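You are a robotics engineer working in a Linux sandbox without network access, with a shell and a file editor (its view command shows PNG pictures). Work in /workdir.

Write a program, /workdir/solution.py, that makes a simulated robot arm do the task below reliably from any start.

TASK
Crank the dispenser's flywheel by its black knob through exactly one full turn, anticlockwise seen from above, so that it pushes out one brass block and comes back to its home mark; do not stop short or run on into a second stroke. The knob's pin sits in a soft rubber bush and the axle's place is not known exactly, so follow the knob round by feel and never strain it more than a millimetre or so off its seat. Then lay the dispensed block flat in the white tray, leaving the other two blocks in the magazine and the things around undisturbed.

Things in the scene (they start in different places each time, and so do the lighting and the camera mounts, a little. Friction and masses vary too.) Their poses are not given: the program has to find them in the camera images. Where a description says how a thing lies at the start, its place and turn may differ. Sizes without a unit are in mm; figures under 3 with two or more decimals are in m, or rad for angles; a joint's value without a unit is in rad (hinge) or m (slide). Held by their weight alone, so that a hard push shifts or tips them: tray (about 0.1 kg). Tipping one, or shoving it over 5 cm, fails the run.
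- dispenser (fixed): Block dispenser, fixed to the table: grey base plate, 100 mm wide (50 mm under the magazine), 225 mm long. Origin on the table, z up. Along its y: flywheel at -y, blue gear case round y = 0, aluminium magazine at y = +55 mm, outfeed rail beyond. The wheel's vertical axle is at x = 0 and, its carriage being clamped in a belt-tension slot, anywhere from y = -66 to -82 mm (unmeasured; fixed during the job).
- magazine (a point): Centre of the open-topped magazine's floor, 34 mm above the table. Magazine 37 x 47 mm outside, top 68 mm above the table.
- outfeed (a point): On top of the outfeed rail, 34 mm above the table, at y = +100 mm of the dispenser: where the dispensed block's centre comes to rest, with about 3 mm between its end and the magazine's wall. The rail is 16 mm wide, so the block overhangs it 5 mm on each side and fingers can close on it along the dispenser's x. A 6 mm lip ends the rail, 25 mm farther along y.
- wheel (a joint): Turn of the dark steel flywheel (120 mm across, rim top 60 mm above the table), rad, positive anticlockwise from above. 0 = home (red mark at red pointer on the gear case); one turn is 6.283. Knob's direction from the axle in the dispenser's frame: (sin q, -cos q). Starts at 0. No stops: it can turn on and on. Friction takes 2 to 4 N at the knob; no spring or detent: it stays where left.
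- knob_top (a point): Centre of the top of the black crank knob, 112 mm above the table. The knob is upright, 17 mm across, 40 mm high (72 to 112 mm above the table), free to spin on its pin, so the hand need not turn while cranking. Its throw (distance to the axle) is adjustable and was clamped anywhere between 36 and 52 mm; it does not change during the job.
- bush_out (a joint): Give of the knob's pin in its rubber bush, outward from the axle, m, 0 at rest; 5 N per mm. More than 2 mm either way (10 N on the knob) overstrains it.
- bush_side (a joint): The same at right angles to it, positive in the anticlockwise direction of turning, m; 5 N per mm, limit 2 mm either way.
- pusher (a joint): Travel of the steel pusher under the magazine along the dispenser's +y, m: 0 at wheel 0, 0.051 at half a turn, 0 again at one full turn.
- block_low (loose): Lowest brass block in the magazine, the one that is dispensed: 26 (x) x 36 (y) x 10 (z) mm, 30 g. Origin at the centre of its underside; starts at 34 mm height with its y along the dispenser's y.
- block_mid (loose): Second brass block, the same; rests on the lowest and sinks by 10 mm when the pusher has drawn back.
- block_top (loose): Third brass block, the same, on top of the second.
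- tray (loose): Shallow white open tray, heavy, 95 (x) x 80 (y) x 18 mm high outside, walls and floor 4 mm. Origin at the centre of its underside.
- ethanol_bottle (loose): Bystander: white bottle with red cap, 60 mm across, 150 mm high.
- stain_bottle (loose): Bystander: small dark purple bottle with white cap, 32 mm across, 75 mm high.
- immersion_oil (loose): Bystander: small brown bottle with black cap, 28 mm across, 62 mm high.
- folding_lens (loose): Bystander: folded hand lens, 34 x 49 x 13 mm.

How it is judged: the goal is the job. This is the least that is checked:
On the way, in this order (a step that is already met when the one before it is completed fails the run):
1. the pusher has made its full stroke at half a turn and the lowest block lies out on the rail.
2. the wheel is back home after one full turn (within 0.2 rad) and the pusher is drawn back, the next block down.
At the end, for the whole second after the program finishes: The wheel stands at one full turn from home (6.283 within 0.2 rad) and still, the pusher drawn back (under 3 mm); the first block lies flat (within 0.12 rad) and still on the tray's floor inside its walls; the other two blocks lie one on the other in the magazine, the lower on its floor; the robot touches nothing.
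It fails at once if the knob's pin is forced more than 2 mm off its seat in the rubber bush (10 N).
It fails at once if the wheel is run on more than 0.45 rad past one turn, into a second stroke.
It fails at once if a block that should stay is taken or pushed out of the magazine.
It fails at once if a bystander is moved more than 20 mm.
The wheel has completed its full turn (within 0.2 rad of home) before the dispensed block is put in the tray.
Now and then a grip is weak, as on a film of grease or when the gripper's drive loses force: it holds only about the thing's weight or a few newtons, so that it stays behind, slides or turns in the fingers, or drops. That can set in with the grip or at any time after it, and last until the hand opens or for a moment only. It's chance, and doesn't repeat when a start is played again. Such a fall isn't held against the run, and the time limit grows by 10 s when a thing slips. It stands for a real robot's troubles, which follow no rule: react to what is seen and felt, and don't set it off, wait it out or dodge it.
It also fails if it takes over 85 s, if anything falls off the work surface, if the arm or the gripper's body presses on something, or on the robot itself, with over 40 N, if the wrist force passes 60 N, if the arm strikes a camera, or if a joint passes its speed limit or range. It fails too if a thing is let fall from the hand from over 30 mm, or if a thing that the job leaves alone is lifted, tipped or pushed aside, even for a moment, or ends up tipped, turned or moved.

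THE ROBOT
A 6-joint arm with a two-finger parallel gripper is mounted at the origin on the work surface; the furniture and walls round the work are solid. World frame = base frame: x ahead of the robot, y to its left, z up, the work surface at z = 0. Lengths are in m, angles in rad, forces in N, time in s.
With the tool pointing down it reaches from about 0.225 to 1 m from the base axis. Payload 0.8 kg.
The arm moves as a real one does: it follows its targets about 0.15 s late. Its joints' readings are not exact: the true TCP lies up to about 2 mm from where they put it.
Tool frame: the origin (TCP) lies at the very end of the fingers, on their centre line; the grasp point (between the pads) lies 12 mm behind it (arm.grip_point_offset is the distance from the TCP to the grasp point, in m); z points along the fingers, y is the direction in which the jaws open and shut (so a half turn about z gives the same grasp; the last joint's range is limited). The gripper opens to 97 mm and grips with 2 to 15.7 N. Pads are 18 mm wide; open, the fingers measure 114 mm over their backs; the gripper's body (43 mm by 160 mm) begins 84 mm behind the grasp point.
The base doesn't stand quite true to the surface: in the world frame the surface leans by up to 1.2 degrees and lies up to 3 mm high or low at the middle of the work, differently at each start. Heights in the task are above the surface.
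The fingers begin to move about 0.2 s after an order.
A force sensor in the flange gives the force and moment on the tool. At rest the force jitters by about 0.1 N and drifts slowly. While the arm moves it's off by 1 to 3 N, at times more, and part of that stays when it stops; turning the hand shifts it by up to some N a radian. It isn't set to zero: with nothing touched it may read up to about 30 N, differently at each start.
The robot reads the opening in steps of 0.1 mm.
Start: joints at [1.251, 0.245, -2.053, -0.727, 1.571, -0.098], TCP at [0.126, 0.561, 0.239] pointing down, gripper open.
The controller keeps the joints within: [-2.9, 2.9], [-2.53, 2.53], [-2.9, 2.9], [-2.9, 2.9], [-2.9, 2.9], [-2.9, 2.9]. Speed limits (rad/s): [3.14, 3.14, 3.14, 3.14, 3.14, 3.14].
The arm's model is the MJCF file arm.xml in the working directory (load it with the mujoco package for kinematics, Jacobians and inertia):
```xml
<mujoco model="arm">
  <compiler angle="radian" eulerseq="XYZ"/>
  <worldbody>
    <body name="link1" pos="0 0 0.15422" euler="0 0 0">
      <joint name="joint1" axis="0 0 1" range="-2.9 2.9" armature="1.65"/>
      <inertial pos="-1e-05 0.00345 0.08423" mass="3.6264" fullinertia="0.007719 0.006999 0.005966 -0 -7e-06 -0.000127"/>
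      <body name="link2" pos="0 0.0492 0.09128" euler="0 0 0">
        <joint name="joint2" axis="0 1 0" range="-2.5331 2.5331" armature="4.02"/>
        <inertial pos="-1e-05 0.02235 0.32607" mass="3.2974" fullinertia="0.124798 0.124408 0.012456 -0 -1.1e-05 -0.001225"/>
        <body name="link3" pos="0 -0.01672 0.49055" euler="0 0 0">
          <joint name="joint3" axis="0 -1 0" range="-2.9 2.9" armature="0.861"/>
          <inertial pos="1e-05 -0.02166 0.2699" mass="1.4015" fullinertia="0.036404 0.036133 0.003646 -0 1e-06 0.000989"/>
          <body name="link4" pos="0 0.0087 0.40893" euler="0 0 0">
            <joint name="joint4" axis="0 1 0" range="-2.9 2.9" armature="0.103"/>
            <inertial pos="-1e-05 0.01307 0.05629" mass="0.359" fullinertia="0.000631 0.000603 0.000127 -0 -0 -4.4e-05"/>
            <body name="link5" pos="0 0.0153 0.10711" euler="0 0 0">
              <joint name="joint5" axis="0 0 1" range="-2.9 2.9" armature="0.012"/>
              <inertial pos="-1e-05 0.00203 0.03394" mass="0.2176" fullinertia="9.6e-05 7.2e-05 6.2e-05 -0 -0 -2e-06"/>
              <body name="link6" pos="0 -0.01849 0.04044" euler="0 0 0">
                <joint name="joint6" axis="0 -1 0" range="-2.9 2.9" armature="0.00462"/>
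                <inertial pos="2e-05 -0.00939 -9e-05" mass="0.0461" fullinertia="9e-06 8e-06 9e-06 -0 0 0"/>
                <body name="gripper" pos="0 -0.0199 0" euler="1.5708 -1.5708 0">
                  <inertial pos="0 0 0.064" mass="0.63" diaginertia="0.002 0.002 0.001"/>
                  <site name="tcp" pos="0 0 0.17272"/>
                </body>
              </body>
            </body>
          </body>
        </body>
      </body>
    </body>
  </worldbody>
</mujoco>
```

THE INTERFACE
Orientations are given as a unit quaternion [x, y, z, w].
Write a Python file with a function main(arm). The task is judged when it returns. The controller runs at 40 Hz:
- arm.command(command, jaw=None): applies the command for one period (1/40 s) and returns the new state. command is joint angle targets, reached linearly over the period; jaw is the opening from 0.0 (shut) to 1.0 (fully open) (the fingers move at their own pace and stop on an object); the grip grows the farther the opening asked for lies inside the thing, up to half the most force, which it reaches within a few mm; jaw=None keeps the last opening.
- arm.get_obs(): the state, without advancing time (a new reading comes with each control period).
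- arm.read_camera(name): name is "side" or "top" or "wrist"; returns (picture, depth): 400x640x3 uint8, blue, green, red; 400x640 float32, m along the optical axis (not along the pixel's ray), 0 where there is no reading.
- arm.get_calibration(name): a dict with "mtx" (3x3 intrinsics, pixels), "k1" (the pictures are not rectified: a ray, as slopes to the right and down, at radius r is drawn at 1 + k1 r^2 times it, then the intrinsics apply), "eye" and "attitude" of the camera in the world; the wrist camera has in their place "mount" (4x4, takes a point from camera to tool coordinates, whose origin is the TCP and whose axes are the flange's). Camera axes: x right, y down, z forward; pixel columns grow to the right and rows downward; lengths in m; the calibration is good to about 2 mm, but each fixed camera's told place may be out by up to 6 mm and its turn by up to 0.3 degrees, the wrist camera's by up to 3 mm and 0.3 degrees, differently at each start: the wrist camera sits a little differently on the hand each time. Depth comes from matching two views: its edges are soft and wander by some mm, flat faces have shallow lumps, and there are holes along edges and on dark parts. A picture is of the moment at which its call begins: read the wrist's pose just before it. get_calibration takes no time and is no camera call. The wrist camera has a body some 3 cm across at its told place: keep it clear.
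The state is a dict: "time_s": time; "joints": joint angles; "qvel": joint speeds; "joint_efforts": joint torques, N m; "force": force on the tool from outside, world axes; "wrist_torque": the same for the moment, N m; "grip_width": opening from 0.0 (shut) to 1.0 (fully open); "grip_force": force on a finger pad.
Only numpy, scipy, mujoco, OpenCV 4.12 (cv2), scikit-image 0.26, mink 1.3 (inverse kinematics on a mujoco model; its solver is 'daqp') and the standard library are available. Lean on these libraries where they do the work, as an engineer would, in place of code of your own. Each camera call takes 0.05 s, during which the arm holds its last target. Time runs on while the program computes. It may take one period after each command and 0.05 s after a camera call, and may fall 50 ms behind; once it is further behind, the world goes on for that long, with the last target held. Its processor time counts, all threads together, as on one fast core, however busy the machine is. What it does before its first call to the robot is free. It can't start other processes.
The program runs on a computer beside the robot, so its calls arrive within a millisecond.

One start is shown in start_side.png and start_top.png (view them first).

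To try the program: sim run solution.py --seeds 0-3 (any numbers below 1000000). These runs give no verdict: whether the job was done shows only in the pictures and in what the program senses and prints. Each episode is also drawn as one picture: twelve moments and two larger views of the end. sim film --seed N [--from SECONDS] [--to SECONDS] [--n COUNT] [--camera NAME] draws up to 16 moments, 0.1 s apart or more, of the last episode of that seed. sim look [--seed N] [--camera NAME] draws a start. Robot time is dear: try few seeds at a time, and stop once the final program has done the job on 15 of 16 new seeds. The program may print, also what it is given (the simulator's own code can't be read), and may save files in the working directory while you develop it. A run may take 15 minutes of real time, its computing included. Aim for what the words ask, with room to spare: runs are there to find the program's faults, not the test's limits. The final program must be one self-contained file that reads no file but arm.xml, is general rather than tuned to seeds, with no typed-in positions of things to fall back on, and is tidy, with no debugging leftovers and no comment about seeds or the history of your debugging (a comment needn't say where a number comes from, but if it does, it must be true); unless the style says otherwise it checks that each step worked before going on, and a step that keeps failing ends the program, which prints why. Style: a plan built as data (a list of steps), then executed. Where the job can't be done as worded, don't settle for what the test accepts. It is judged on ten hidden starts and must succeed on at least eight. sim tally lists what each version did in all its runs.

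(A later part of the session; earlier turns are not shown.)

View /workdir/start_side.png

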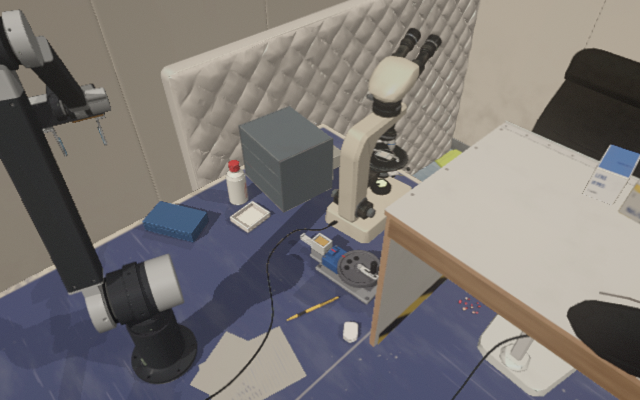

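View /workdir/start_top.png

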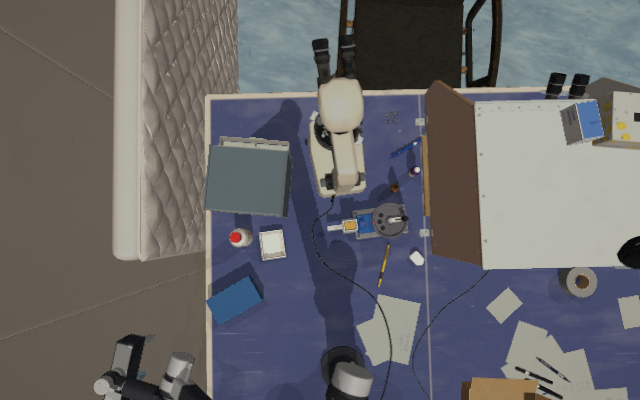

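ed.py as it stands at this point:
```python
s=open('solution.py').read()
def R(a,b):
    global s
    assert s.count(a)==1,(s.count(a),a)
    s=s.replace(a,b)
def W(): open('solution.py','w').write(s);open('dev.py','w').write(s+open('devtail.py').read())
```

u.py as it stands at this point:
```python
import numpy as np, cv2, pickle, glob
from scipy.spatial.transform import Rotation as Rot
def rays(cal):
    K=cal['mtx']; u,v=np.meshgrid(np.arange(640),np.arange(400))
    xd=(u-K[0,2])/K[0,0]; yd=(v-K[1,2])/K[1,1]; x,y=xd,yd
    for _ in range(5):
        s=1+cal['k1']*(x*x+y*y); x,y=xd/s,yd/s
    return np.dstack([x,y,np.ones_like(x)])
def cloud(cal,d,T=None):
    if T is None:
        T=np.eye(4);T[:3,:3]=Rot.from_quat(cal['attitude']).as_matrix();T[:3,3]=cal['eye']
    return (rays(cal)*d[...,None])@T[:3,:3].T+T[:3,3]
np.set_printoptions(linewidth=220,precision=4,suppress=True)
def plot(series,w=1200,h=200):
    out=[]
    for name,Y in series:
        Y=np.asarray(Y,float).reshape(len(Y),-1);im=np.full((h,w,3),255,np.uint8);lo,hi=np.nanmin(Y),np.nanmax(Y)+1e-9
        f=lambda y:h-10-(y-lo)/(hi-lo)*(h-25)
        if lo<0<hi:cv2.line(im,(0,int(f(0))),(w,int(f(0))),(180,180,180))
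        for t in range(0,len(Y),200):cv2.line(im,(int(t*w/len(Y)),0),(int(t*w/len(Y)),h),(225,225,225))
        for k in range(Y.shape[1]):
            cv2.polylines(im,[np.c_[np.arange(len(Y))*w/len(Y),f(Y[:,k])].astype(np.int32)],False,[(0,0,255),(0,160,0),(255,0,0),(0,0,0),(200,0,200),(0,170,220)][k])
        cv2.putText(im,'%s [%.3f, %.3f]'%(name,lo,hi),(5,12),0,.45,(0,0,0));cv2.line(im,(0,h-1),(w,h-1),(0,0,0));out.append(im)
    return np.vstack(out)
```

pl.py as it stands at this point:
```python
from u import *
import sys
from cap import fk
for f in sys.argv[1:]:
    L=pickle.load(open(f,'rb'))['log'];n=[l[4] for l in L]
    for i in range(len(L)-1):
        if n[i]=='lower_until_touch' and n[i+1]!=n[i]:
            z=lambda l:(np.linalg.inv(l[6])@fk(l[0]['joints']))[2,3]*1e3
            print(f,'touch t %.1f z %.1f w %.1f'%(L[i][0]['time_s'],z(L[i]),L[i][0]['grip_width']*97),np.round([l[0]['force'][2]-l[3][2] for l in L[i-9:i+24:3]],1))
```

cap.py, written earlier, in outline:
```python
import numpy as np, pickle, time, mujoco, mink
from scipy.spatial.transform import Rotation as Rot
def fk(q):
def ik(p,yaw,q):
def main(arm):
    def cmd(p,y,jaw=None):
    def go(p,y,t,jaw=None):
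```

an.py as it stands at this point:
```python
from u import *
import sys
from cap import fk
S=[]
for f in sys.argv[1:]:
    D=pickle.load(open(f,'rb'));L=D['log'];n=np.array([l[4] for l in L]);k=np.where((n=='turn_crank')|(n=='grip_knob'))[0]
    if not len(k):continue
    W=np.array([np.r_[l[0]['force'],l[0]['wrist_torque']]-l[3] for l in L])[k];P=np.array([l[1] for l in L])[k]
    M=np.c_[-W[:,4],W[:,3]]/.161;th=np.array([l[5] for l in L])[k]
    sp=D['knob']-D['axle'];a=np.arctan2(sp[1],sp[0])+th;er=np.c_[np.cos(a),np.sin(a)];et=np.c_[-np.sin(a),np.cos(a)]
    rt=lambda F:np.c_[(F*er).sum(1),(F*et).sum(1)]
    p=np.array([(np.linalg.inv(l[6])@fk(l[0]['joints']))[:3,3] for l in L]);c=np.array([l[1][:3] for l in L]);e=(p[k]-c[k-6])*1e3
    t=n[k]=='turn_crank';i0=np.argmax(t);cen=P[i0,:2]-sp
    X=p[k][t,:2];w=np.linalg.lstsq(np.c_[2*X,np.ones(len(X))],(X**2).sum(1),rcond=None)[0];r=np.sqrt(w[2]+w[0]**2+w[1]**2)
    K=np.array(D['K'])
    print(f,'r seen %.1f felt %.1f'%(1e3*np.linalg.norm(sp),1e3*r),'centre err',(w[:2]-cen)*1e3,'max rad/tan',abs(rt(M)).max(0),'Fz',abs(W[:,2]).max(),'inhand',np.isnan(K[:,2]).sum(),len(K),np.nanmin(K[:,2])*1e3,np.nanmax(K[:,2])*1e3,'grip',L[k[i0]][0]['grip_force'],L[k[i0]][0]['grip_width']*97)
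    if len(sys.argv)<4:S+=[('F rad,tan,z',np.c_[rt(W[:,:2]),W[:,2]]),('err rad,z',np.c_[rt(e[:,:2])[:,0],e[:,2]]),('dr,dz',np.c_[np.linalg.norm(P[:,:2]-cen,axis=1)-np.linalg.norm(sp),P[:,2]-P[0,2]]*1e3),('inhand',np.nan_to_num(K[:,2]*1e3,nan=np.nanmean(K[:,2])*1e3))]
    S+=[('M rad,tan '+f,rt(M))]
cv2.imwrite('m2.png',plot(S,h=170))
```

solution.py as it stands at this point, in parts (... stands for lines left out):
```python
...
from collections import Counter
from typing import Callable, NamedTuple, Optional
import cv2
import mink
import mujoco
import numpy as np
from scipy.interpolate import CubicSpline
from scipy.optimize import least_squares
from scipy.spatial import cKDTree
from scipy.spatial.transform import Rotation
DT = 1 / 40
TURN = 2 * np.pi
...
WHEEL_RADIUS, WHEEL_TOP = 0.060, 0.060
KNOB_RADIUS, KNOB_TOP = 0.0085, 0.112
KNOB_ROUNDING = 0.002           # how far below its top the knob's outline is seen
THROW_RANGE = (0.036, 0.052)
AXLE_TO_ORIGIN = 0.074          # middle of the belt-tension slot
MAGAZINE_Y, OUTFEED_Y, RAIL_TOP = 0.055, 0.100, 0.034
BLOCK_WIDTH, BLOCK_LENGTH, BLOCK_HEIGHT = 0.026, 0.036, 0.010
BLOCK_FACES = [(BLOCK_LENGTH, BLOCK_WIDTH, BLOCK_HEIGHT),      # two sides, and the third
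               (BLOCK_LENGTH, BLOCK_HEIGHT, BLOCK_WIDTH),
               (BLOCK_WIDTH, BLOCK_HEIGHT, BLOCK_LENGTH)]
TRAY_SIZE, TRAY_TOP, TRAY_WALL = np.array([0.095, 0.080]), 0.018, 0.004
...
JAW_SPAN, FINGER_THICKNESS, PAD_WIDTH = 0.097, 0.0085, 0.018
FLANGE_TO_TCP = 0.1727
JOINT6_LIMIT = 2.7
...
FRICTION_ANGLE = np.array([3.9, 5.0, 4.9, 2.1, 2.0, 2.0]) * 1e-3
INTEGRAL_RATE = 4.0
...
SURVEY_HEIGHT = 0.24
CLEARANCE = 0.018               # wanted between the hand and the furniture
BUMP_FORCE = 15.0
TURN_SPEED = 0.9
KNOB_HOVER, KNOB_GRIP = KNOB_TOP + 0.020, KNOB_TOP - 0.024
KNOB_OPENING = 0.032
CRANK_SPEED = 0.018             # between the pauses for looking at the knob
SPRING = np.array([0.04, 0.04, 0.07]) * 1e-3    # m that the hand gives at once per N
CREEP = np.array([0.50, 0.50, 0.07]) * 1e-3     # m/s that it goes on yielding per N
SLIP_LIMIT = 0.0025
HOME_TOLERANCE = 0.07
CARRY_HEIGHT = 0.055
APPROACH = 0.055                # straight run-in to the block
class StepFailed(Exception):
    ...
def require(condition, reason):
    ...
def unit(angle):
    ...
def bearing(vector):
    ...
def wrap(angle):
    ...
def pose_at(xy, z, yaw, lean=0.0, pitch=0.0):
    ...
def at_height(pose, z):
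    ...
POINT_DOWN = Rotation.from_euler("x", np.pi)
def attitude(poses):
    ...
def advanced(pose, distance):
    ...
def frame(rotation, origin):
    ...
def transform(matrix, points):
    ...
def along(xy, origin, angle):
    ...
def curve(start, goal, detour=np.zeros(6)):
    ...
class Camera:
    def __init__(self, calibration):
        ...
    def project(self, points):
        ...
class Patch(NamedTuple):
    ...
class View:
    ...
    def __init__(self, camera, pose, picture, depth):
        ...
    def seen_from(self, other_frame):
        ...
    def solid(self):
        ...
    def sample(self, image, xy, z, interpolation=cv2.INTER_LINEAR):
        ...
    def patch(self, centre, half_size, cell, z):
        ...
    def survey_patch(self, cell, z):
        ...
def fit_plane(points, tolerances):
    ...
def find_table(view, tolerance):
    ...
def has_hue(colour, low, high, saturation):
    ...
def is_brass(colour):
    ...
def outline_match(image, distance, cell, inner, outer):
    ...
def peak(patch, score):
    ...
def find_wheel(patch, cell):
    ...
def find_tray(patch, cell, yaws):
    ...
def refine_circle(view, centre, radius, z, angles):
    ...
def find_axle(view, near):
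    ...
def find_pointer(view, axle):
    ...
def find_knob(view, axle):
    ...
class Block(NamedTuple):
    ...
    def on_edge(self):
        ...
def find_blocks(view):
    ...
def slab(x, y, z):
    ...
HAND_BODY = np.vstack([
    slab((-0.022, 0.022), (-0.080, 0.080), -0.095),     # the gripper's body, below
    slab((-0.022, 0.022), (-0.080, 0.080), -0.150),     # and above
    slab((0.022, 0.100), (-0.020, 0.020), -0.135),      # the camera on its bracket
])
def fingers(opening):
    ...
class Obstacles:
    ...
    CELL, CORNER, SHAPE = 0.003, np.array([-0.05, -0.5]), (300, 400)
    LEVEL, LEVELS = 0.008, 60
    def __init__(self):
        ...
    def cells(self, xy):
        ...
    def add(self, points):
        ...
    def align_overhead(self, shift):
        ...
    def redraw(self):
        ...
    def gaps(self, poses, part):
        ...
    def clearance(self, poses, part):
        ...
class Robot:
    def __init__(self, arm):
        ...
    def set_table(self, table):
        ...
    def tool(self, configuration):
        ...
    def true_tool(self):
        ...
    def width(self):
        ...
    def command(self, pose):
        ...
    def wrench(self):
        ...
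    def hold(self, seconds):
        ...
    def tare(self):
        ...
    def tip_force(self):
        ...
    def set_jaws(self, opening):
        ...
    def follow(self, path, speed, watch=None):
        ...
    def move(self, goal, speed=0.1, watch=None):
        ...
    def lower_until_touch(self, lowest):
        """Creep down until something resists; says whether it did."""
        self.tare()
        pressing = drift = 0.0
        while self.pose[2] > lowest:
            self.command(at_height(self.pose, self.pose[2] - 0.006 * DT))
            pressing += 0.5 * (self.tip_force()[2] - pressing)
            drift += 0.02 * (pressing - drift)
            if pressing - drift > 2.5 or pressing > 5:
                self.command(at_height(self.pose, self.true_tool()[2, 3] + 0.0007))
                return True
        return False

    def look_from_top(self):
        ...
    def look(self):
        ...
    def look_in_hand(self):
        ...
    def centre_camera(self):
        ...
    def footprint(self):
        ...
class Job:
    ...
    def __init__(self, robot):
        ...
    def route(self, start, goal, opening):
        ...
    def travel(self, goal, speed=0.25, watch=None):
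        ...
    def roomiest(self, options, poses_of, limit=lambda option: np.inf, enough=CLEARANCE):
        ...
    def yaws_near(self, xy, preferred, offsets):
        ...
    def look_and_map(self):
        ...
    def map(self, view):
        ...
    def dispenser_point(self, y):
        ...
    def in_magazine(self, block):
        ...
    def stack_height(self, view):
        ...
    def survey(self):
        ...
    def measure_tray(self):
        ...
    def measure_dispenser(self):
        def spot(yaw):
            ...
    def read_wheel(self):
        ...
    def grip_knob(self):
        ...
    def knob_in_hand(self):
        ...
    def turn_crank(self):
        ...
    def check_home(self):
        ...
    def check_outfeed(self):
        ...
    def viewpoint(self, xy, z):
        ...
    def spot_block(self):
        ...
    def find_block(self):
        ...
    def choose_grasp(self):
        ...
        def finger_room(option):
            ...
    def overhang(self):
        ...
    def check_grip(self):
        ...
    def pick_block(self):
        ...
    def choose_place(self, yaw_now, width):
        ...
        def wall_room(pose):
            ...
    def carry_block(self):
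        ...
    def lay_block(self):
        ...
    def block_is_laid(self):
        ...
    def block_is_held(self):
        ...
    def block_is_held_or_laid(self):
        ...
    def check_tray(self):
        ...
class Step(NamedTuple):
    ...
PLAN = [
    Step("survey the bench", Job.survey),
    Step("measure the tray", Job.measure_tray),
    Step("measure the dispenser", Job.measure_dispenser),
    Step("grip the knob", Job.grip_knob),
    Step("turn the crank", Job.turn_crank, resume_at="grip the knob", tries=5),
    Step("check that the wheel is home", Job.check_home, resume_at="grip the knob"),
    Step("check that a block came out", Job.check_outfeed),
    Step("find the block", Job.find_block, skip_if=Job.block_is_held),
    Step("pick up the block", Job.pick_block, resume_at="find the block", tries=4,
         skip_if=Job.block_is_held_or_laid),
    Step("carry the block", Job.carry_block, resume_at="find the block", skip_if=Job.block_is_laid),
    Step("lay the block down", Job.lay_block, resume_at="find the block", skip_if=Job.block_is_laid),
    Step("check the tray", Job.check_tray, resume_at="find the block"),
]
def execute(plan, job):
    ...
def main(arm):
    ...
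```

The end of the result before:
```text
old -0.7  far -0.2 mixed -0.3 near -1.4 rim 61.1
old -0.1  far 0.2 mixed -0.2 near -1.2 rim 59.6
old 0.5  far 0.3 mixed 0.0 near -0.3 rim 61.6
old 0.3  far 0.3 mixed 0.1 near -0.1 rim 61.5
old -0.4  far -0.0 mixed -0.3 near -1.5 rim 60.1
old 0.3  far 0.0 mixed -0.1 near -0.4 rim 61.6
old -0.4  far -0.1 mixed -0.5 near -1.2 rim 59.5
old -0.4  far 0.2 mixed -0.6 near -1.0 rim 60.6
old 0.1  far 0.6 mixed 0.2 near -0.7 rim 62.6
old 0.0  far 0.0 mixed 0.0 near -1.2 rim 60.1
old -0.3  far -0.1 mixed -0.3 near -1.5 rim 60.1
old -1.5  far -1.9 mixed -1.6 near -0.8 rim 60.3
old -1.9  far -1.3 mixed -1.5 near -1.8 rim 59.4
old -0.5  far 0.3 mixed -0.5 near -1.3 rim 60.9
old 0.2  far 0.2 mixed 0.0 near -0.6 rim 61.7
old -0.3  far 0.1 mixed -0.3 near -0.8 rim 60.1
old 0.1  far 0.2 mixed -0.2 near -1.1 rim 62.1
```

```bash
cd /workdir; python an.py d/r_1799215722503.pkl d/r_1799215727191.pkl >/dev/null
```

View /workdir/m2.png

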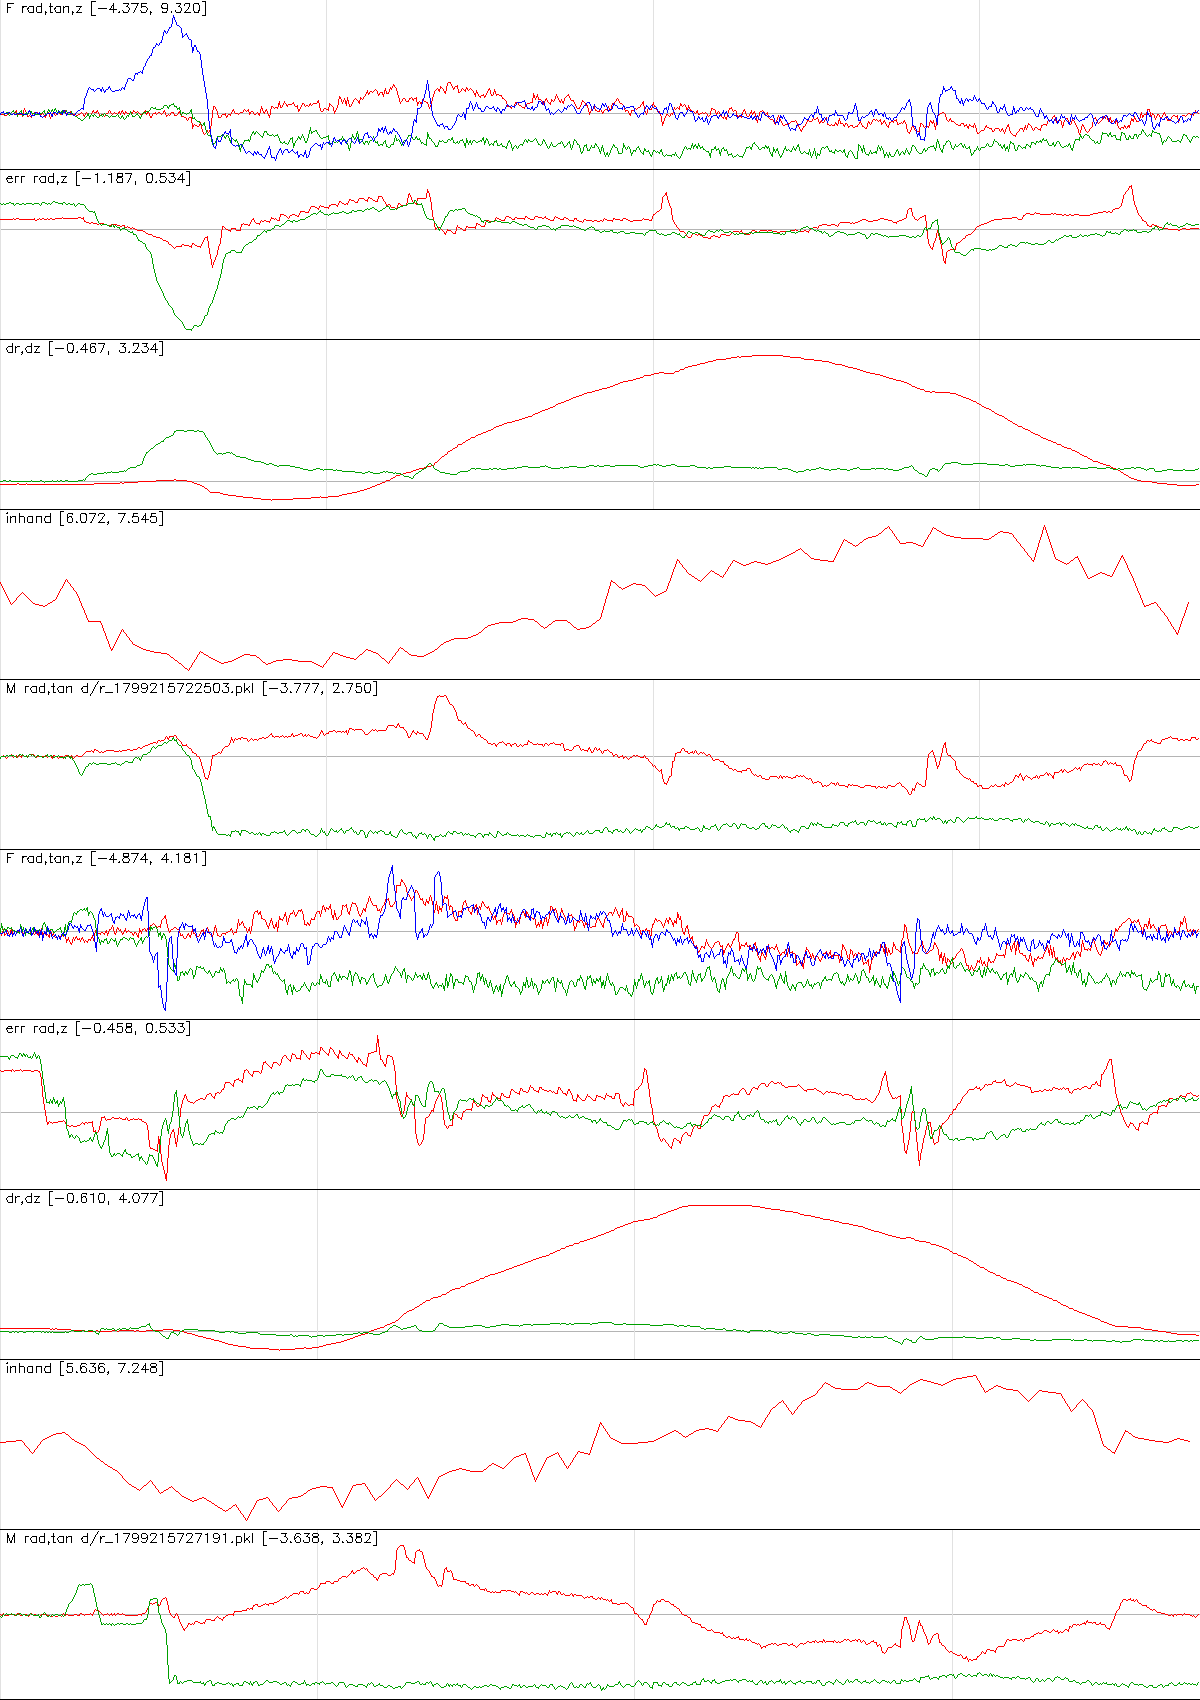

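```bash
cd /workdir; python - <<'E'
from ed import *
R('''                self.command(at_height(self.pose, self.true_tool()[2, 3] + 0.0007))
                return True
        return False
''','''                self.unload()
                return True
        return False

    def unload(self):
        """Rise from a touch just far enough to stop pressing."""
        z = self.true_tool()[2, 3] + 0.0005
        for rise in np.arange(0, 0.002, 0.003 * DT):
            self.command(at_height(self.pose, z + rise))
            if self.tip_force()[2] < 2:
                break
''')
W()
E
cat > inj.py <<'E'

_m2=main
def main(arm):
    st={'knob':[1.2,4.4],'weak':False,'behind':True,'shed':True,'force':None}
    oc=Robot.command;J={}
    oi=Job.__init__
    def init(self,r): oi(self,r);J['j']=self
    Job.__init__=init
    def command(self,pose):
        j=J['j'];name=_s._getframe(2).f_code.co_name;keep=self.opening
        if name=='turn_crank' and st['knob'] and j.turned>st['knob'][0]: st['knob'].pop(0);st['weak']=True;print('INJ loosen',self.state['time_s'])
        if st['weak']:
            if keep>.02: st['weak']=False
            else: self.opening=0.0169
        oc(self,pose);self.opening=keep
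    Robot.command=command
    ocb=Job.carry_block
    def carry(self):
        if not st['shed']: return ocb(self)
        st['shed']=False;r=self.robot;mode=int(self.tray[0]*1e4/5)%3;print('INJ shed',mode)
        if mode==0: p=pose_at(self.dispenser_point(.17),.02,r.pose[3]+.5)
        elif mode==1: p=pose_at(self.dispenser_point(.115)-[.036,0],.025,r.pose[3]+.2)
        else: p=pose_at(self.tray+unit(self.tray_yaw-np.pi/2*np.sign(np.cos(self.tray_yaw)))*.04-[.01,0],.026,r.pose[3])
        self.travel(at_height(p,.06),.12);r.move(p);r.set_jaws(.04);r.move(at_height(p,.06));r.set_jaws(0)
        self.travel(pose_at(self.tray-[.03,.03],.07,r.pose[3]),.12,self.check_grip)
    PLAN[9]=PLAN[9]._replace(action=carry)
    _m2(arm)
E
cat dev.py inj.py > devi.py; sim run devi.py --seeds 24-26 | sed -e 's/np.float64//g' -e 's/array//g' | tee last.txt;  python an.py $(ls d/r_*|tail -3)
```

```text
seed 24: ran (55.75 s, 0.4 s of it while the program computed)
  peaks (forces smoothed over 0.04 s; joint_speed as a share of its limit): {'wrist_N': 12.44, 'joint_speed': 0.43}
  printed:
      0.0 s  done: survey the bench
      2.2 s  done: measure the tray
      4.1 s  done: measure the dispenser
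      8.9 s  done: grip the knob
    INJ loosen 13.8583
    INJ loosen 24.8833
     32.1 s  done: turn the crank
     33.5 s  done: check that the wheel is home
     35.0 s  done: check that a block came out
     35.4 s  done: find the block
     38.3 s  done: pick up the block
    INJ shed 0
     41.1 s  could not carry the block: the block slipped from the fingers
     41.9 s  done: find the block
     47.4 s  done: pick up the block
     49.2 s  done: carry the block
     53.9 s  done: lay the block down
     54.3 s  done: check the tray
    The wheel is home and the block lies in the tray.
    axle [ 0.4917 -0.1558] home 1.5799703813400068 knob [ 0.4918 -0.2021] turned 6.2751988425846426 yaw 1.579970381340007 tray [0.3645 0.2325] Block(xy=([0.3637, 0.2322]), top=(0.01516463447234514), yaw=(1.7532636744090297), size=([0.0364, 0.0252]), tilt=(0.0013204676207939695)) ['measure_dispenser 83', 'measure_dispenser 35', 'viewpoint 35', 'choose_grasp 13', '[0.492 0.02  0.037 1.583 0.    0.    0.039]', 'choose_grasp 15', '[ 0.491  0.118  0.003  1.771 -0.05   0.     0.04 ]', 'choose_place 41']
    d/r_1799216032831.pkl
seed 25: ran (54.28 s, 0.31 s of it while the program computed)
  peaks (forces smoothed over 0.04 s; joint_speed as a share of its limit): {'wrist_N': 12.71, 'joint_speed': 0.42}
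  printed:
      0.0 s  done: survey the bench
      2.2 s  done: measure the tray
      4.2 s  done: measure the dispenser
      8.9 s  done: grip the knob
    INJ loosen 13.4
    INJ loosen 23.3
     30.1 s  done: turn the crank
     31.4 s  done: check that the wheel is home
     32.9 s  done: check that a block came out
     33.4 s  done: find the block
     36.1 s  done: pick up the block
    INJ shed 0
     39.0 s  could not carry the block: the block slipped from the fingers
     39.9 s  done: find the block
     44.6 s  done: pick up the block
     46.1 s  done: carry the block
     52.5 s  done: lay the block down
     52.9 s  done: check the tray
    The wheel is home and the block lies in the tray.
    axle [ 0.4318 -0.1757] home 1.5208379310729538 knob [ 0.4298 -0.2178] turned 6.285271370710344 yaw 1.5208379310729536 tray [0.4245 0.227 ] Block(xy=([0.4251, 0.2275]), top=(0.01478577806393847), yaw=(2.3148047057947694), size=([0.0362, 0.0255]), tilt=(0.002778802985668082)) ['measure_dispenser 118', 'measure_dispenser 66', 'viewpoint 70', 'choose_grasp 61', '[ 0.441 -0.008  0.036  1.524  0.     0.     0.039]', 'choose_grasp 57', '[0.445 0.064 0.006 1.998 0.    0.    0.039]', 'choose_place 21']
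    d/r_1799216034623.pkl
seed 26: ran (52.45 s, 0.38 s of it while the program computed)
  peaks (forces smoothed over 0.04 s; joint_speed as a share of its limit): {'wrist_N': 11.3, 'joint_speed': 0.46}
  printed:
      0.0 s  done: survey the bench
      2.2 s  done: measure the tray
      4.2 s  done: measure the dispenser
      8.9 s  done: grip the knob
    INJ loosen 13.225
    INJ loosen 22.65
     29.1 s  done: turn the crank
     30.5 s  done: check that the wheel is home
     31.9 s  done: check that a block came out
     32.4 s  done: find the block
     35.1 s  done: pick up the block
    INJ shed 0
     38.0 s  could not carry the block: the block slipped from the fingers
     38.9 s  done: find the block
     43.7 s  done: pick up the block
     45.1 s  done: carry the block
     50.6 s  done: lay the block down
     51.0 s  done: check the tray
    The wheel is home and the block lies in the tray.
    axle [ 0.4951 -0.1824] home 1.6518367214379028 knob [ 0.498 -0.222] turned 6.274913145807333 yaw 1.6518367214379028 tray [0.3765 0.186 ] Block(xy=([0.3754, 0.186 ]), top=(0.015040144421632755), yaw=(2.1090606977525845), size=([0.036 , 0.0256]), tilt=(0.0003653667883474787)) ['measure_dispenser 94', 'measure_dispenser 59', 'viewpoint 27', 'choose_grasp 24', '[ 0.481 -0.015  0.036  1.668  0.     0.     0.039]', 'choose_grasp 46', '[4.760e-01 5.300e-02 2.000e-03 2.094e+00 5.000e-02 0.000e+00 4.000e-02]', 'choose_place 57']
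    d/r_1799216043610.pkl
seed 24 drawn, picture: /workdir/pics/film_26_24.png
seed 25 drawn, picture: /workdir/pics/film_26_25.png
seed 26 drawn, picture: /workdir/pics/film_26_26.png
3 run
d/r_1799216032831.pkl r seen 46.3 felt 46.2 centre err [0.2011 0.1776] max rad/tan [2.1203 3.2589] Fz 10.263147424343172 inhand 0 115 6.0549103654921055 7.47505621984601 grip 7.849625051021576 16.91271748135874
d/r_1799216034623.pkl r seen 42.1 felt 41.9 centre err [-0.0603 -0.0768] max rad/tan [1.9043 3.6   ] Fz 4.238085446695089 inhand 0 105 5.855550058186054 7.401772774755955 grip 7.844151109457016 16.91271748135874
d/r_1799216043610.pkl r seen 39.7 felt 39.8 centre err [-0.6108 -0.0921] max rad/tan [1.7003 3.7628] Fz 4.149722224632685 inhand 0 100 6.024929229170084 7.764630950987339 grip 7.844331711530685 16.91271748135874
```

```bash
cd /workdir; cat > pk.py <<'E'
from u import *
import sys
for f in sys.argv[1:]:
    L=pickle.load(open(f,'rb'))['log'];F=np.array([l[0]['force']-l[3][:3] for l in L]);n=np.linalg.norm(F,axis=1);last=-9
    for i in np.where(n>7)[0]:
        t=L[i][0]['time_s']
        if t>6 and t-last>.5:print(f,t,L[i][4],F[i:i+15][n[i:i+15].argmax()],L[i][1][2],L[i][0]['grip_width']*97);last=t
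E
python pk.py $(ls d/r_*|tail -3); python pl.py $(ls d/r_*|tail -3)
sed -i 's/self.opening=0.0169/self.opening=0.0185/; s/mode=int(self.tray\[0\]\*1e4\/5)%3/mode=1 if self.tray[0]<.37 else 2 if self.tray[0]>.4 else 3/' inj.py
python - <<'E'
s=open('inj.py').read()
s=s.replace("        else: p=pose_at(self.tray+","        elif mode==3: p=pose_at(self.dispenser_point(.19)-[.04,0],.022,r.pose[3],-.9)\n        else: p=pose_at(self.tray+")
s=s.replace("'weak':False","'weak':False,'w':0").replace("else: self.opening=0.0185","else: self.opening=0.0185;self.state['grip_width']=0")
s=s.replace("oc(self,pose);self.opening=keep","oc(self,pose);self.opening=keep\n        if st['weak']: self.state=dict(self.state,grip_width=.0169/.097)").replace(";self.state['grip_width']=0","")
open('inj.py','w').write(s)
E
cat dev.py inj.py > devi.py; sim run devi.py --seeds 24-26 | sed -e 's/np.float64//g' -e 's/array//g' | tee last.txt;  python an.py $(ls d/r_*|tail -3);python pk.py $(ls d/r_*|tail -3)
```

```text
d/r_1799216032831.pkl 9.3333 turn_crank [ 0.6389 -0.5855 10.2631] 0.0890341984917548 16.91271748135874
d/r_1799216032831.pkl 9.8583 turn_crank [0.1198 0.3281 9.1901] 0.08945346471917746 16.91271748135874
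d/r_1799216032831.pkl 44.9417 lower_until_touch [-4.7136  0.3434 11.1402] 0.0031792063959140823 39.647845898922945
d/r_1799216032831.pkl 45.4667 unload [-3.4392  0.747  13.5419] 0.006150364463669292 39.647845898922945
d/r_1799216034623.pkl 50.575 unload [ 0.8292  0.9078 10.1196] 0.004650989692934934 26.062220381110187
d/r_1799216034623.pkl 51.1 hold [-4.4261 -2.7309 15.8427] 0.006075989692934934 26.062220381110187
d/r_1799216034623.pkl 51.625 follow [-0.2443 -0.0371  8.0428] 0.009255682891565597 32.02326014913007
d/r_1799216043610.pkl 42.1 hold [-6.3811 -2.2133 10.4499] 0.0009287103492751064 39.50921706710852
d/r_1799216032831.pkl touch t 44.9 z 4.2 w 39.6 [ 0.7  0.9  1.2  7.1  9.6  9.6 10.  10.9 11.2 11.5 11.7]
d/r_1799216032831.pkl touch t 52.3 z 10.1 w 26.1 [ 0.6  0.6  0.7  3.1  2.6  3.5  1.7 -0.  -0.4 -0.2  0.5]
d/r_1799216034623.pkl touch t 42.5 z 7.3 w 39.5 [-0.5 -0.3  1.2  3.2  4.2  4.4  2.8  1.5  0.1 -0.1 -0.5]
d/r_1799216034623.pkl touch t 50.4 z 3.6 w 26.1 [ 1.1  0.9  1.3  5.3  6.1  6.1  7.6  8.6  8.7  9.6 10. ]
d/r_1799216043610.pkl touch t 42.0 z 1.9 w 39.5 [ 2.5  3.4  3.5  3.4  7.3 10.4  2.2  1.7  4.2  3.9  4.2]
d/r_1799216043610.pkl touch t 49.1 z 4.7 w 26.1 [0.9 1.6 2.9 3.2 1.9 3.3 1.3 0.1 0.2 0.3 0.3]
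seed 24: ran (67.02 s, 0.29 s of it while the program computed)
  peaks (forces smoothed over 0.04 s; joint_speed as a share of its limit): {'wrist_N': 12.85, 'joint_speed': 0.43}
  printed:
      0.0 s  done: survey the bench
      2.1 s  done: measure the tray
      4.1 s  done: measure the dispenser
      8.9 s  done: grip the knob
    INJ loosen 13.825
     14.1 s  could not turn the crank: the knob slid in the fingers
     19.1 s  done: grip the knob
    INJ loosen 30.875
     31.3 s  could not turn the crank: the knob slid in the fingers
     36.3 s  done: grip the knob
     44.4 s  done: turn the crank
     45.8 s  done: check that the wheel is home
     47.3 s  done: check that a block came out
     47.7 s  done: find the block
     50.5 s  done: pick up the block
    INJ shed 1
     53.0 s  could not carry the block: the block slipped from the fingers
     53.8 s  done: find the block
     59.1 s  done: pick up the block
     60.8 s  done: carry the block
     65.2 s  done: lay the block down
     65.6 s  done: check the tray
    The wheel is home and the block lies in the tray.
    axle [ 0.4917 -0.1559] home 1.5799703813400068 knob [ 0.492  -0.2022] turned 6.280247584397324 yaw 1.579970381340007 tray [0.363  0.2325] Block(xy=([0.3628, 0.232 ]), top=(0.015156960353728433), yaw=(1.763924940753376), size=([0.0363, 0.0252]), tilt=(0.004979886265757961)) ['measure_dispenser 83', 'measure_dispenser 35', 'viewpoint 35', 'choose_grasp 13', '[0.491 0.02  0.037 1.582 0.    0.    0.039]', 'choose_grasp 41', '[0.451 0.034 0.003 1.748 0.1   0.    0.04 ]', 'choose_place 41']
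    d/r_1799216210726.pkl
seed 25: ran (66.7 s, 0.3 s of it while the program computed)
  peaks (forces smoothed over 0.04 s; joint_speed as a share of its limit): {'wrist_N': 13.78, 'joint_speed': 0.42}
  printed:
      0.0 s  done: survey the bench
      2.2 s  done: measure the tray
      4.1 s  done: measure the dispenser
      8.9 s  done: grip the knob
    INJ loosen 13.3667
     13.7 s  could not turn the crank: the knob slid in the fingers
     18.6 s  done: grip the knob
    INJ loosen 29.4167
     29.8 s  could not turn the crank: the knob slid in the fingers
     34.8 s  done: grip the knob
     42.8 s  done: turn the crank
     44.2 s  done: check that the wheel is home
     45.7 s  done: check that a block came out
     46.1 s  done: find the block
     48.9 s  done: pick up the block
    INJ shed 2
     52.5 s  could not carry the block: the block slipped from the fingers
     53.3 s  done: find the block
     58.0 s  done: pick up the block
     59.0 s  done: carry the block
     64.9 s  done: lay the block down
     65.3 s  done: check the tray
    The wheel is home and the block lies in the tray.
    axle [ 0.4319 -0.1757] home 1.5208379310729538 knob [ 0.4294 -0.2177] turned 6.27485663308455 yaw 1.5208379310729534 tray [0.4245 0.227 ] Block(xy=([0.4217, 0.2273]), top=(0.014725084058612715), yaw=(2.343106784489314), size=([0.0368, 0.0256]), tilt=(0.00411436799277181)) ['measure_dispenser 118', 'measure_dispenser 66', 'viewpoint 70', 'choose_grasp 63', '[ 0.441 -0.008  0.036  1.526  0.     0.     0.039]', 'choose_grasp 24', '[4.080e-01 1.660e-01 1.000e-03 1.586e+00 0.000e+00 0.000e+00 4.000e-02]', 'choose_place 24']
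    d/r_1799216205444.pkl
seed 26: ran (77.8 s, 0.47 s of it while the program computed)
  peaks (forces smoothed over 0.04 s; joint_speed as a share of its limit): {'wrist_N': 9.64, 'joint_speed': 0.95}
  printed:
      0.0 s  done: survey the bench
      2.2 s  done: measure the tray
      4.1 s  done: measure the dispenser
      8.9 s  done: grip the knob
    INJ loosen 13.225
     13.5 s  could not turn the crank: the knob slid in the fingers
     18.5 s  done: grip the knob
    INJ loosen 28.7
     29.1 s  could not turn the crank: the knob slid in the fingers
     34.1 s  done: grip the knob
     41.2 s  done: turn the crank
     42.6 s  done: check that the wheel is home
     44.1 s  done: check that a block came out
     44.6 s  done: find the block
     47.4 s  done: pick up the block
    INJ shed 3
     50.7 s  could not carry the block: the block slipped from the fingers
     51.5 s  done: find the block
     57.5 s  could not pick up the block: the fingers missed the block
     58.7 s  done: find the block
     68.7 s  done: pick up the block
     70.0 s  done: carry the block
     76.0 s  done: lay the block down
     76.4 s  done: check the tray
    The wheel is home and the block lies in the tray.
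    axle [ 0.4951 -0.1824] home 1.6514292027400705 knob [ 0.4977 -0.222 ] turned 6.269012880099177 yaw 1.6514292027400712 tray [0.3765 0.186 ] Block(xy=([0.377 , 0.1884]), top=(0.015037612012397504), yaw=(2.772479325453138), size=([0.0353, 0.027 ]), tilt=(0.002874658540257125)) ['measure_dispenser 94', 'measure_dispenser 59', 'viewpoint 27', 'choose_grasp 24', '[ 0.481 -0.015  0.036  1.654  0.     0.     0.039]', 'choose_grasp 12', '[ 5.000e-01  1.190e-01  2.000e-03  2.309e+00 -4.000e-01  0.000e+00\n  4.000e-02]', 'choose_grasp 17', '[ 5.040e-01  1.210e-01  2.000e-03 -2.411e+00  0.000e+00  0.000e+00\n  5.000e-02]', 'choose_place 51']
    d/r_1799216228456.pkl
seed 24 drawn, picture: /workdir/pics/film_29_24.png
seed 25 drawn, picture: /workdir/pics/film_29_25.png
seed 26 drawn, picture: /workdir/pics/film_29_26.png
3 run
d/r_1799216205444.pkl r seen 42.1 felt 42.0 centre err [-0.4164 -0.0422] max rad/tan [3.5418 3.7483] Fz 14.729319611814208 inhand 0 121 3.4327860921621323 11.748038232326508 grip 7.848832905292511 16.91271748135874
d/r_1799216210726.pkl r seen 46.3 felt 46.4 centre err [0.3425 0.1866] max rad/tan [2.2508 3.3568] Fz 7.222971000797909 inhand 0 129 3.8202230352908373 10.976668447256088 grip 7.850246429443359 16.91271748135874
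d/r_1799216228456.pkl r seen 39.7 felt 39.7 centre err [-0.7998 -0.2914] max rad/tan [1.5013 4.2532] Fz 5.450478162798868 inhand 0 113 3.6375545896589756 12.057213112711906 grip 7.8406597673892975 16.91271748135874
d/r_1799216205444.pkl 34.9667 turn_crank [0.1722 0.0137 9.9665] 0.08928276765078898 16.91271748135874
d/r_1799216205444.pkl 35.6917 turn_crank [1.399  2.1273 6.8489] 0.08957284358944992 16.91271748135874
d/r_1799216205444.pkl 37.0167 turn_crank [  2.0363   3.2991 -14.7293] 0.08908066563264895 16.91271748135874
d/r_1799216205444.pkl 37.5417 turn_crank [ -0.9993   3.284  -10.6523] 0.08852218107110563 16.91271748135874
d/r_1799216205444.pkl 38.0917 turn_crank [-3.3227  2.6475 -6.521 ] 0.08848045459680773 16.91271748135874
d/r_1799216210726.pkl 9.625 turn_crank [ 1.4249 -0.5561  7.223 ] 0.08928851508653549 16.91271748135874
d/r_1799216210726.pkl 51.775 hold [-6.4682 -0.8924  2.7455] 0.025000000000000005 39.370588235294115
d/r_1799216210726.pkl 56.625 unload [-4.9085  0.0818  9.7941] 0.006041425284880525 39.647845898922945
d/r_1799216210726.pkl 57.15 unload [-4.0489  0.301  12.2281] 0.007616425284880525 39.647845898922945
d/r_1799216228456.pkl 55.55 unload [-1.3067 -1.2521  8.2952] 0.012122326962180406 40.0637323943662
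```

```bash
cd /workdir; python -c "
from u import *
from cap import fk,m,d
import mujoco
L=pickle.load(open('d/r_1799216228456.pkl','rb'))['log'];V=np.array([l[0]['qvel'] for l in L]);i=abs(V).max(1).argmax()
for l in L[i-60:i+30:6]:print(l[0]['time_s'],l[1],l[0]['qvel'],l[2])
L=pickle.load(open('d/r_1799216034623.pkl','rb'))['log']
for l in L:
  if 50.2<l[0]['time_s']<51.9 and round(l[0]['time_s']*40)%3==0:
    d.qpos[:]=l[0]['joints'];mujoco.mj_forward(m,d)
    if 'q0' not in dir():q0=l[2]
    print(l[4][:5],np.round((l[2]-q0)[1:4]*1e3,1),np.round((l[0]['joints']-q0)[1:4]*1e3,1),np.round((l[0]['joint_efforts']-d.qfrc_bias)[1:4],1),round(l[0]['force'][2]-l[3][2],1))
"
```

```text
46.625 [ 0.4812 -0.0152  0.0358  1.6538  0.      0.    ] [-0.0086  0.0006  0.0006 -0.0013 -0.003  -0.0001] [-0.1437  0.5943 -2.4044 -1.4195  1.5602 -1.7974]
46.775 [ 0.4811 -0.0147  0.0384  1.6538  0.      0.    ] [ 0.0007  0.0005  0.001  -0.0007 -0.0012  0.0002] [-0.1426  0.5866 -2.4044 -1.4118  1.5602 -1.7963]
46.925 [ 0.4809 -0.0122  0.0506  1.6538  0.      0.    ] [ 0.0122 -0.1649  0.0001  0.1782  0.0046  0.0319] [-0.1374  0.5499 -2.4039 -1.3746  1.5602 -1.7911]
47.075 [ 0.4807 -0.0103  0.0601  1.6538  0.      0.    ] [ 0.0404 -0.2572 -0.0018  0.2249  0.001   0.0287] [-0.1333  0.5217 -2.4027 -1.3451  1.5603 -1.787 ]
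47.225 [ 0.4807 -0.0102  0.0608  1.6538  0.      0.    ] [ 0.0166 -0.0791  0.0167  0.0716  0.0001  0.0086] [-0.133   0.5197 -2.4026 -1.343   1.5603 -1.7867]
47.375 [ 0.4807 -0.0102  0.0608  1.6538 -0.0001  0.    ] [ 0.0031 -0.0002  0.0015  0.0134  0.0004  0.0005] [-0.133   0.5197 -2.4026 -1.3431  1.5603 -1.7867]
47.525 [ 0.4798 -0.0084  0.0608  1.6538 -0.0178  0.    ] [ 0.0046 -0.0004  0.0005 -0.1035  0.0011  0.0042] [-0.1312  0.5244 -2.4147 -1.3771  1.5641 -1.7851]
47.675 [ 0.4759 -0.0008  0.0607  1.6538 -0.0932  0.    ] [ 0.0326  0.088  -0.2104 -0.6552  0.0689  0.0339] [-0.1232  0.5507 -2.4641 -1.5266  1.5794 -1.777 ]
47.825 [ 0.4685  0.0134  0.0606  1.6538 -0.2336  0.    ] [ 0.0844  0.3312 -0.4458 -1.5539  0.139   0.098 ] [-0.1061  0.6304 -2.5462 -1.8265  1.6043 -1.7572]
47.975 [ 0.459   0.032   0.0604  1.6538 -0.4176  0.    ] [ 0.152   0.8297 -0.5488 -2.4828  0.1571  0.1897] [-0.0781  0.7984 -2.6263 -2.2573  1.6266 -1.7222]
48.125 [ 0.449   0.0513  0.0603  1.6538 -0.6083  0.    ] [ 0.2241  1.3623 -0.3785 -2.972   0.0873  0.2734] [-0.0396  1.0246 -2.6628 -2.7116  1.6327 -1.677 ]
48.275 [ 0.4408  0.0673  0.0601  1.6538 -0.7667  0.    ] [ 0.289   1.1828  0.0138 -2.0895 -0.0013  0.3095] [ 0.0124  1.1102 -2.6324 -2.9     1.611  -1.6291]
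48.425 [ 0.4357  0.0772  0.06    1.6538 -0.8646  0.    ] [ 0.3515  0.0095  0.2507 -0.4211 -0.1926  0.2804] [ 0.0599  1.0876 -2.593  -2.9     1.5774 -1.593 ]
48.575 [ 0.4339  0.0806  0.06    1.6538 -0.8984  0.    ] [ 0.2159 -0.0481  0.1597 -0.0758 -0.1528  0.1539] [ 0.0785  1.0803 -2.5792 -2.9     1.5621 -1.5798]
48.725 [ 0.4338  0.0807  0.0587  1.6538 -0.9     0.    ] [ 0.0497 -0.0015  0.0341  0.0012 -0.0447  0.0405] [ 0.0797  1.0829 -2.5763 -2.9     1.5611 -1.5789]
lower [0. 0. 0.] [-2.5  0.1  2.4] [10.9  3.  -0.7] 0.8
lower [ 1.3  0.1 -1.3] [-1.2  0.1  1. ] [10.9  3.  -0.6] 3.2
unloa [-2.8 -0.1  2.7] [-0.3  0.1 -1.6] [12.9  3.  -0. ] 6.7
unloa [-3.4 -0.1  3.3] [-0.2  0.1 -2. ] [-4.8  0.7  1. ] 5.8
unloa [-4.1 -0.2  3.9] [-0.2  0.2 -2. ] [-7.4  0.2  1.7] 6.5
unloa [-4.8 -0.2  4.6] [-0.2  0.2 -1.7] [-6.5  0.2  2. ] 8.0
unloa [-5.5 -0.2  5.2] [-0.3  0.2 -1.6] [-5.5  0.5  2.1] 8.6
unloa [-6.1 -0.3  5.9] [-0.3  0.2 -1.5] [-5.   0.6  2.2] 9.1
unloa [-6.8 -0.3  6.5] [-0.3  0.3 -1.5] [-5.   0.8  2.3] 9.9
unloa [-7.5 -0.3  7.2] [-0.3  0.3 -1.4] [-5.3  0.9  2.4] 10.1
unloa [-8.2 -0.3  7.8] [-0.3  0.3 -1.3] [-5.9  1.2  2.5] 11.5
hold [-8.6 -0.4  8.3] [-0.4  0.3 -0.9] [-5.3  1.5  2.5] 10.6
hold [-8.6 -0.4  8.3] [-0.9  0.2  0.5] [-5.2  1.8  2.2] 9.0
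hold [-8.6 -0.4  8.3] [-1.   0.2  0.7] [-5.4  2.1  2.2] 9.3
hold [-8.6 -0.4  8.3] [-1.1  0.2  1.2] [-4.4  2.2  2.1] 12.4
hold [-8.6 -0.4  8.3] [-1.2  0.1  1.5] [-4.6  2.4  2. ] 12.5
hold [-8.6 -0.4  8.3] [-1.2  0.   1.5] [-4.5  2.5  2. ] 13.2
follo [-9.5 -0.4  9.1] [-1.2  0.1  1.5] [-4.6  2.5  2. ] 12.7
follo [-14.8  -0.6  14.3] [-1.3  0.1  1.7] [-6.8  2.5  2.1] 12.4
follo [-27.2  -0.9  26.3] [-2.8  0.4  6.1] [-12.    2.1   1.4] 2.0
follo [-47.1  -1.2  45.9] [-8.8  0.3 17. ] [-18.7   1.8   0.8] -0.5
follo [-73.8  -1.1  72.7] [-23.6   0.3  31.2] [-18.7   1.5   0.9] 0.3
```

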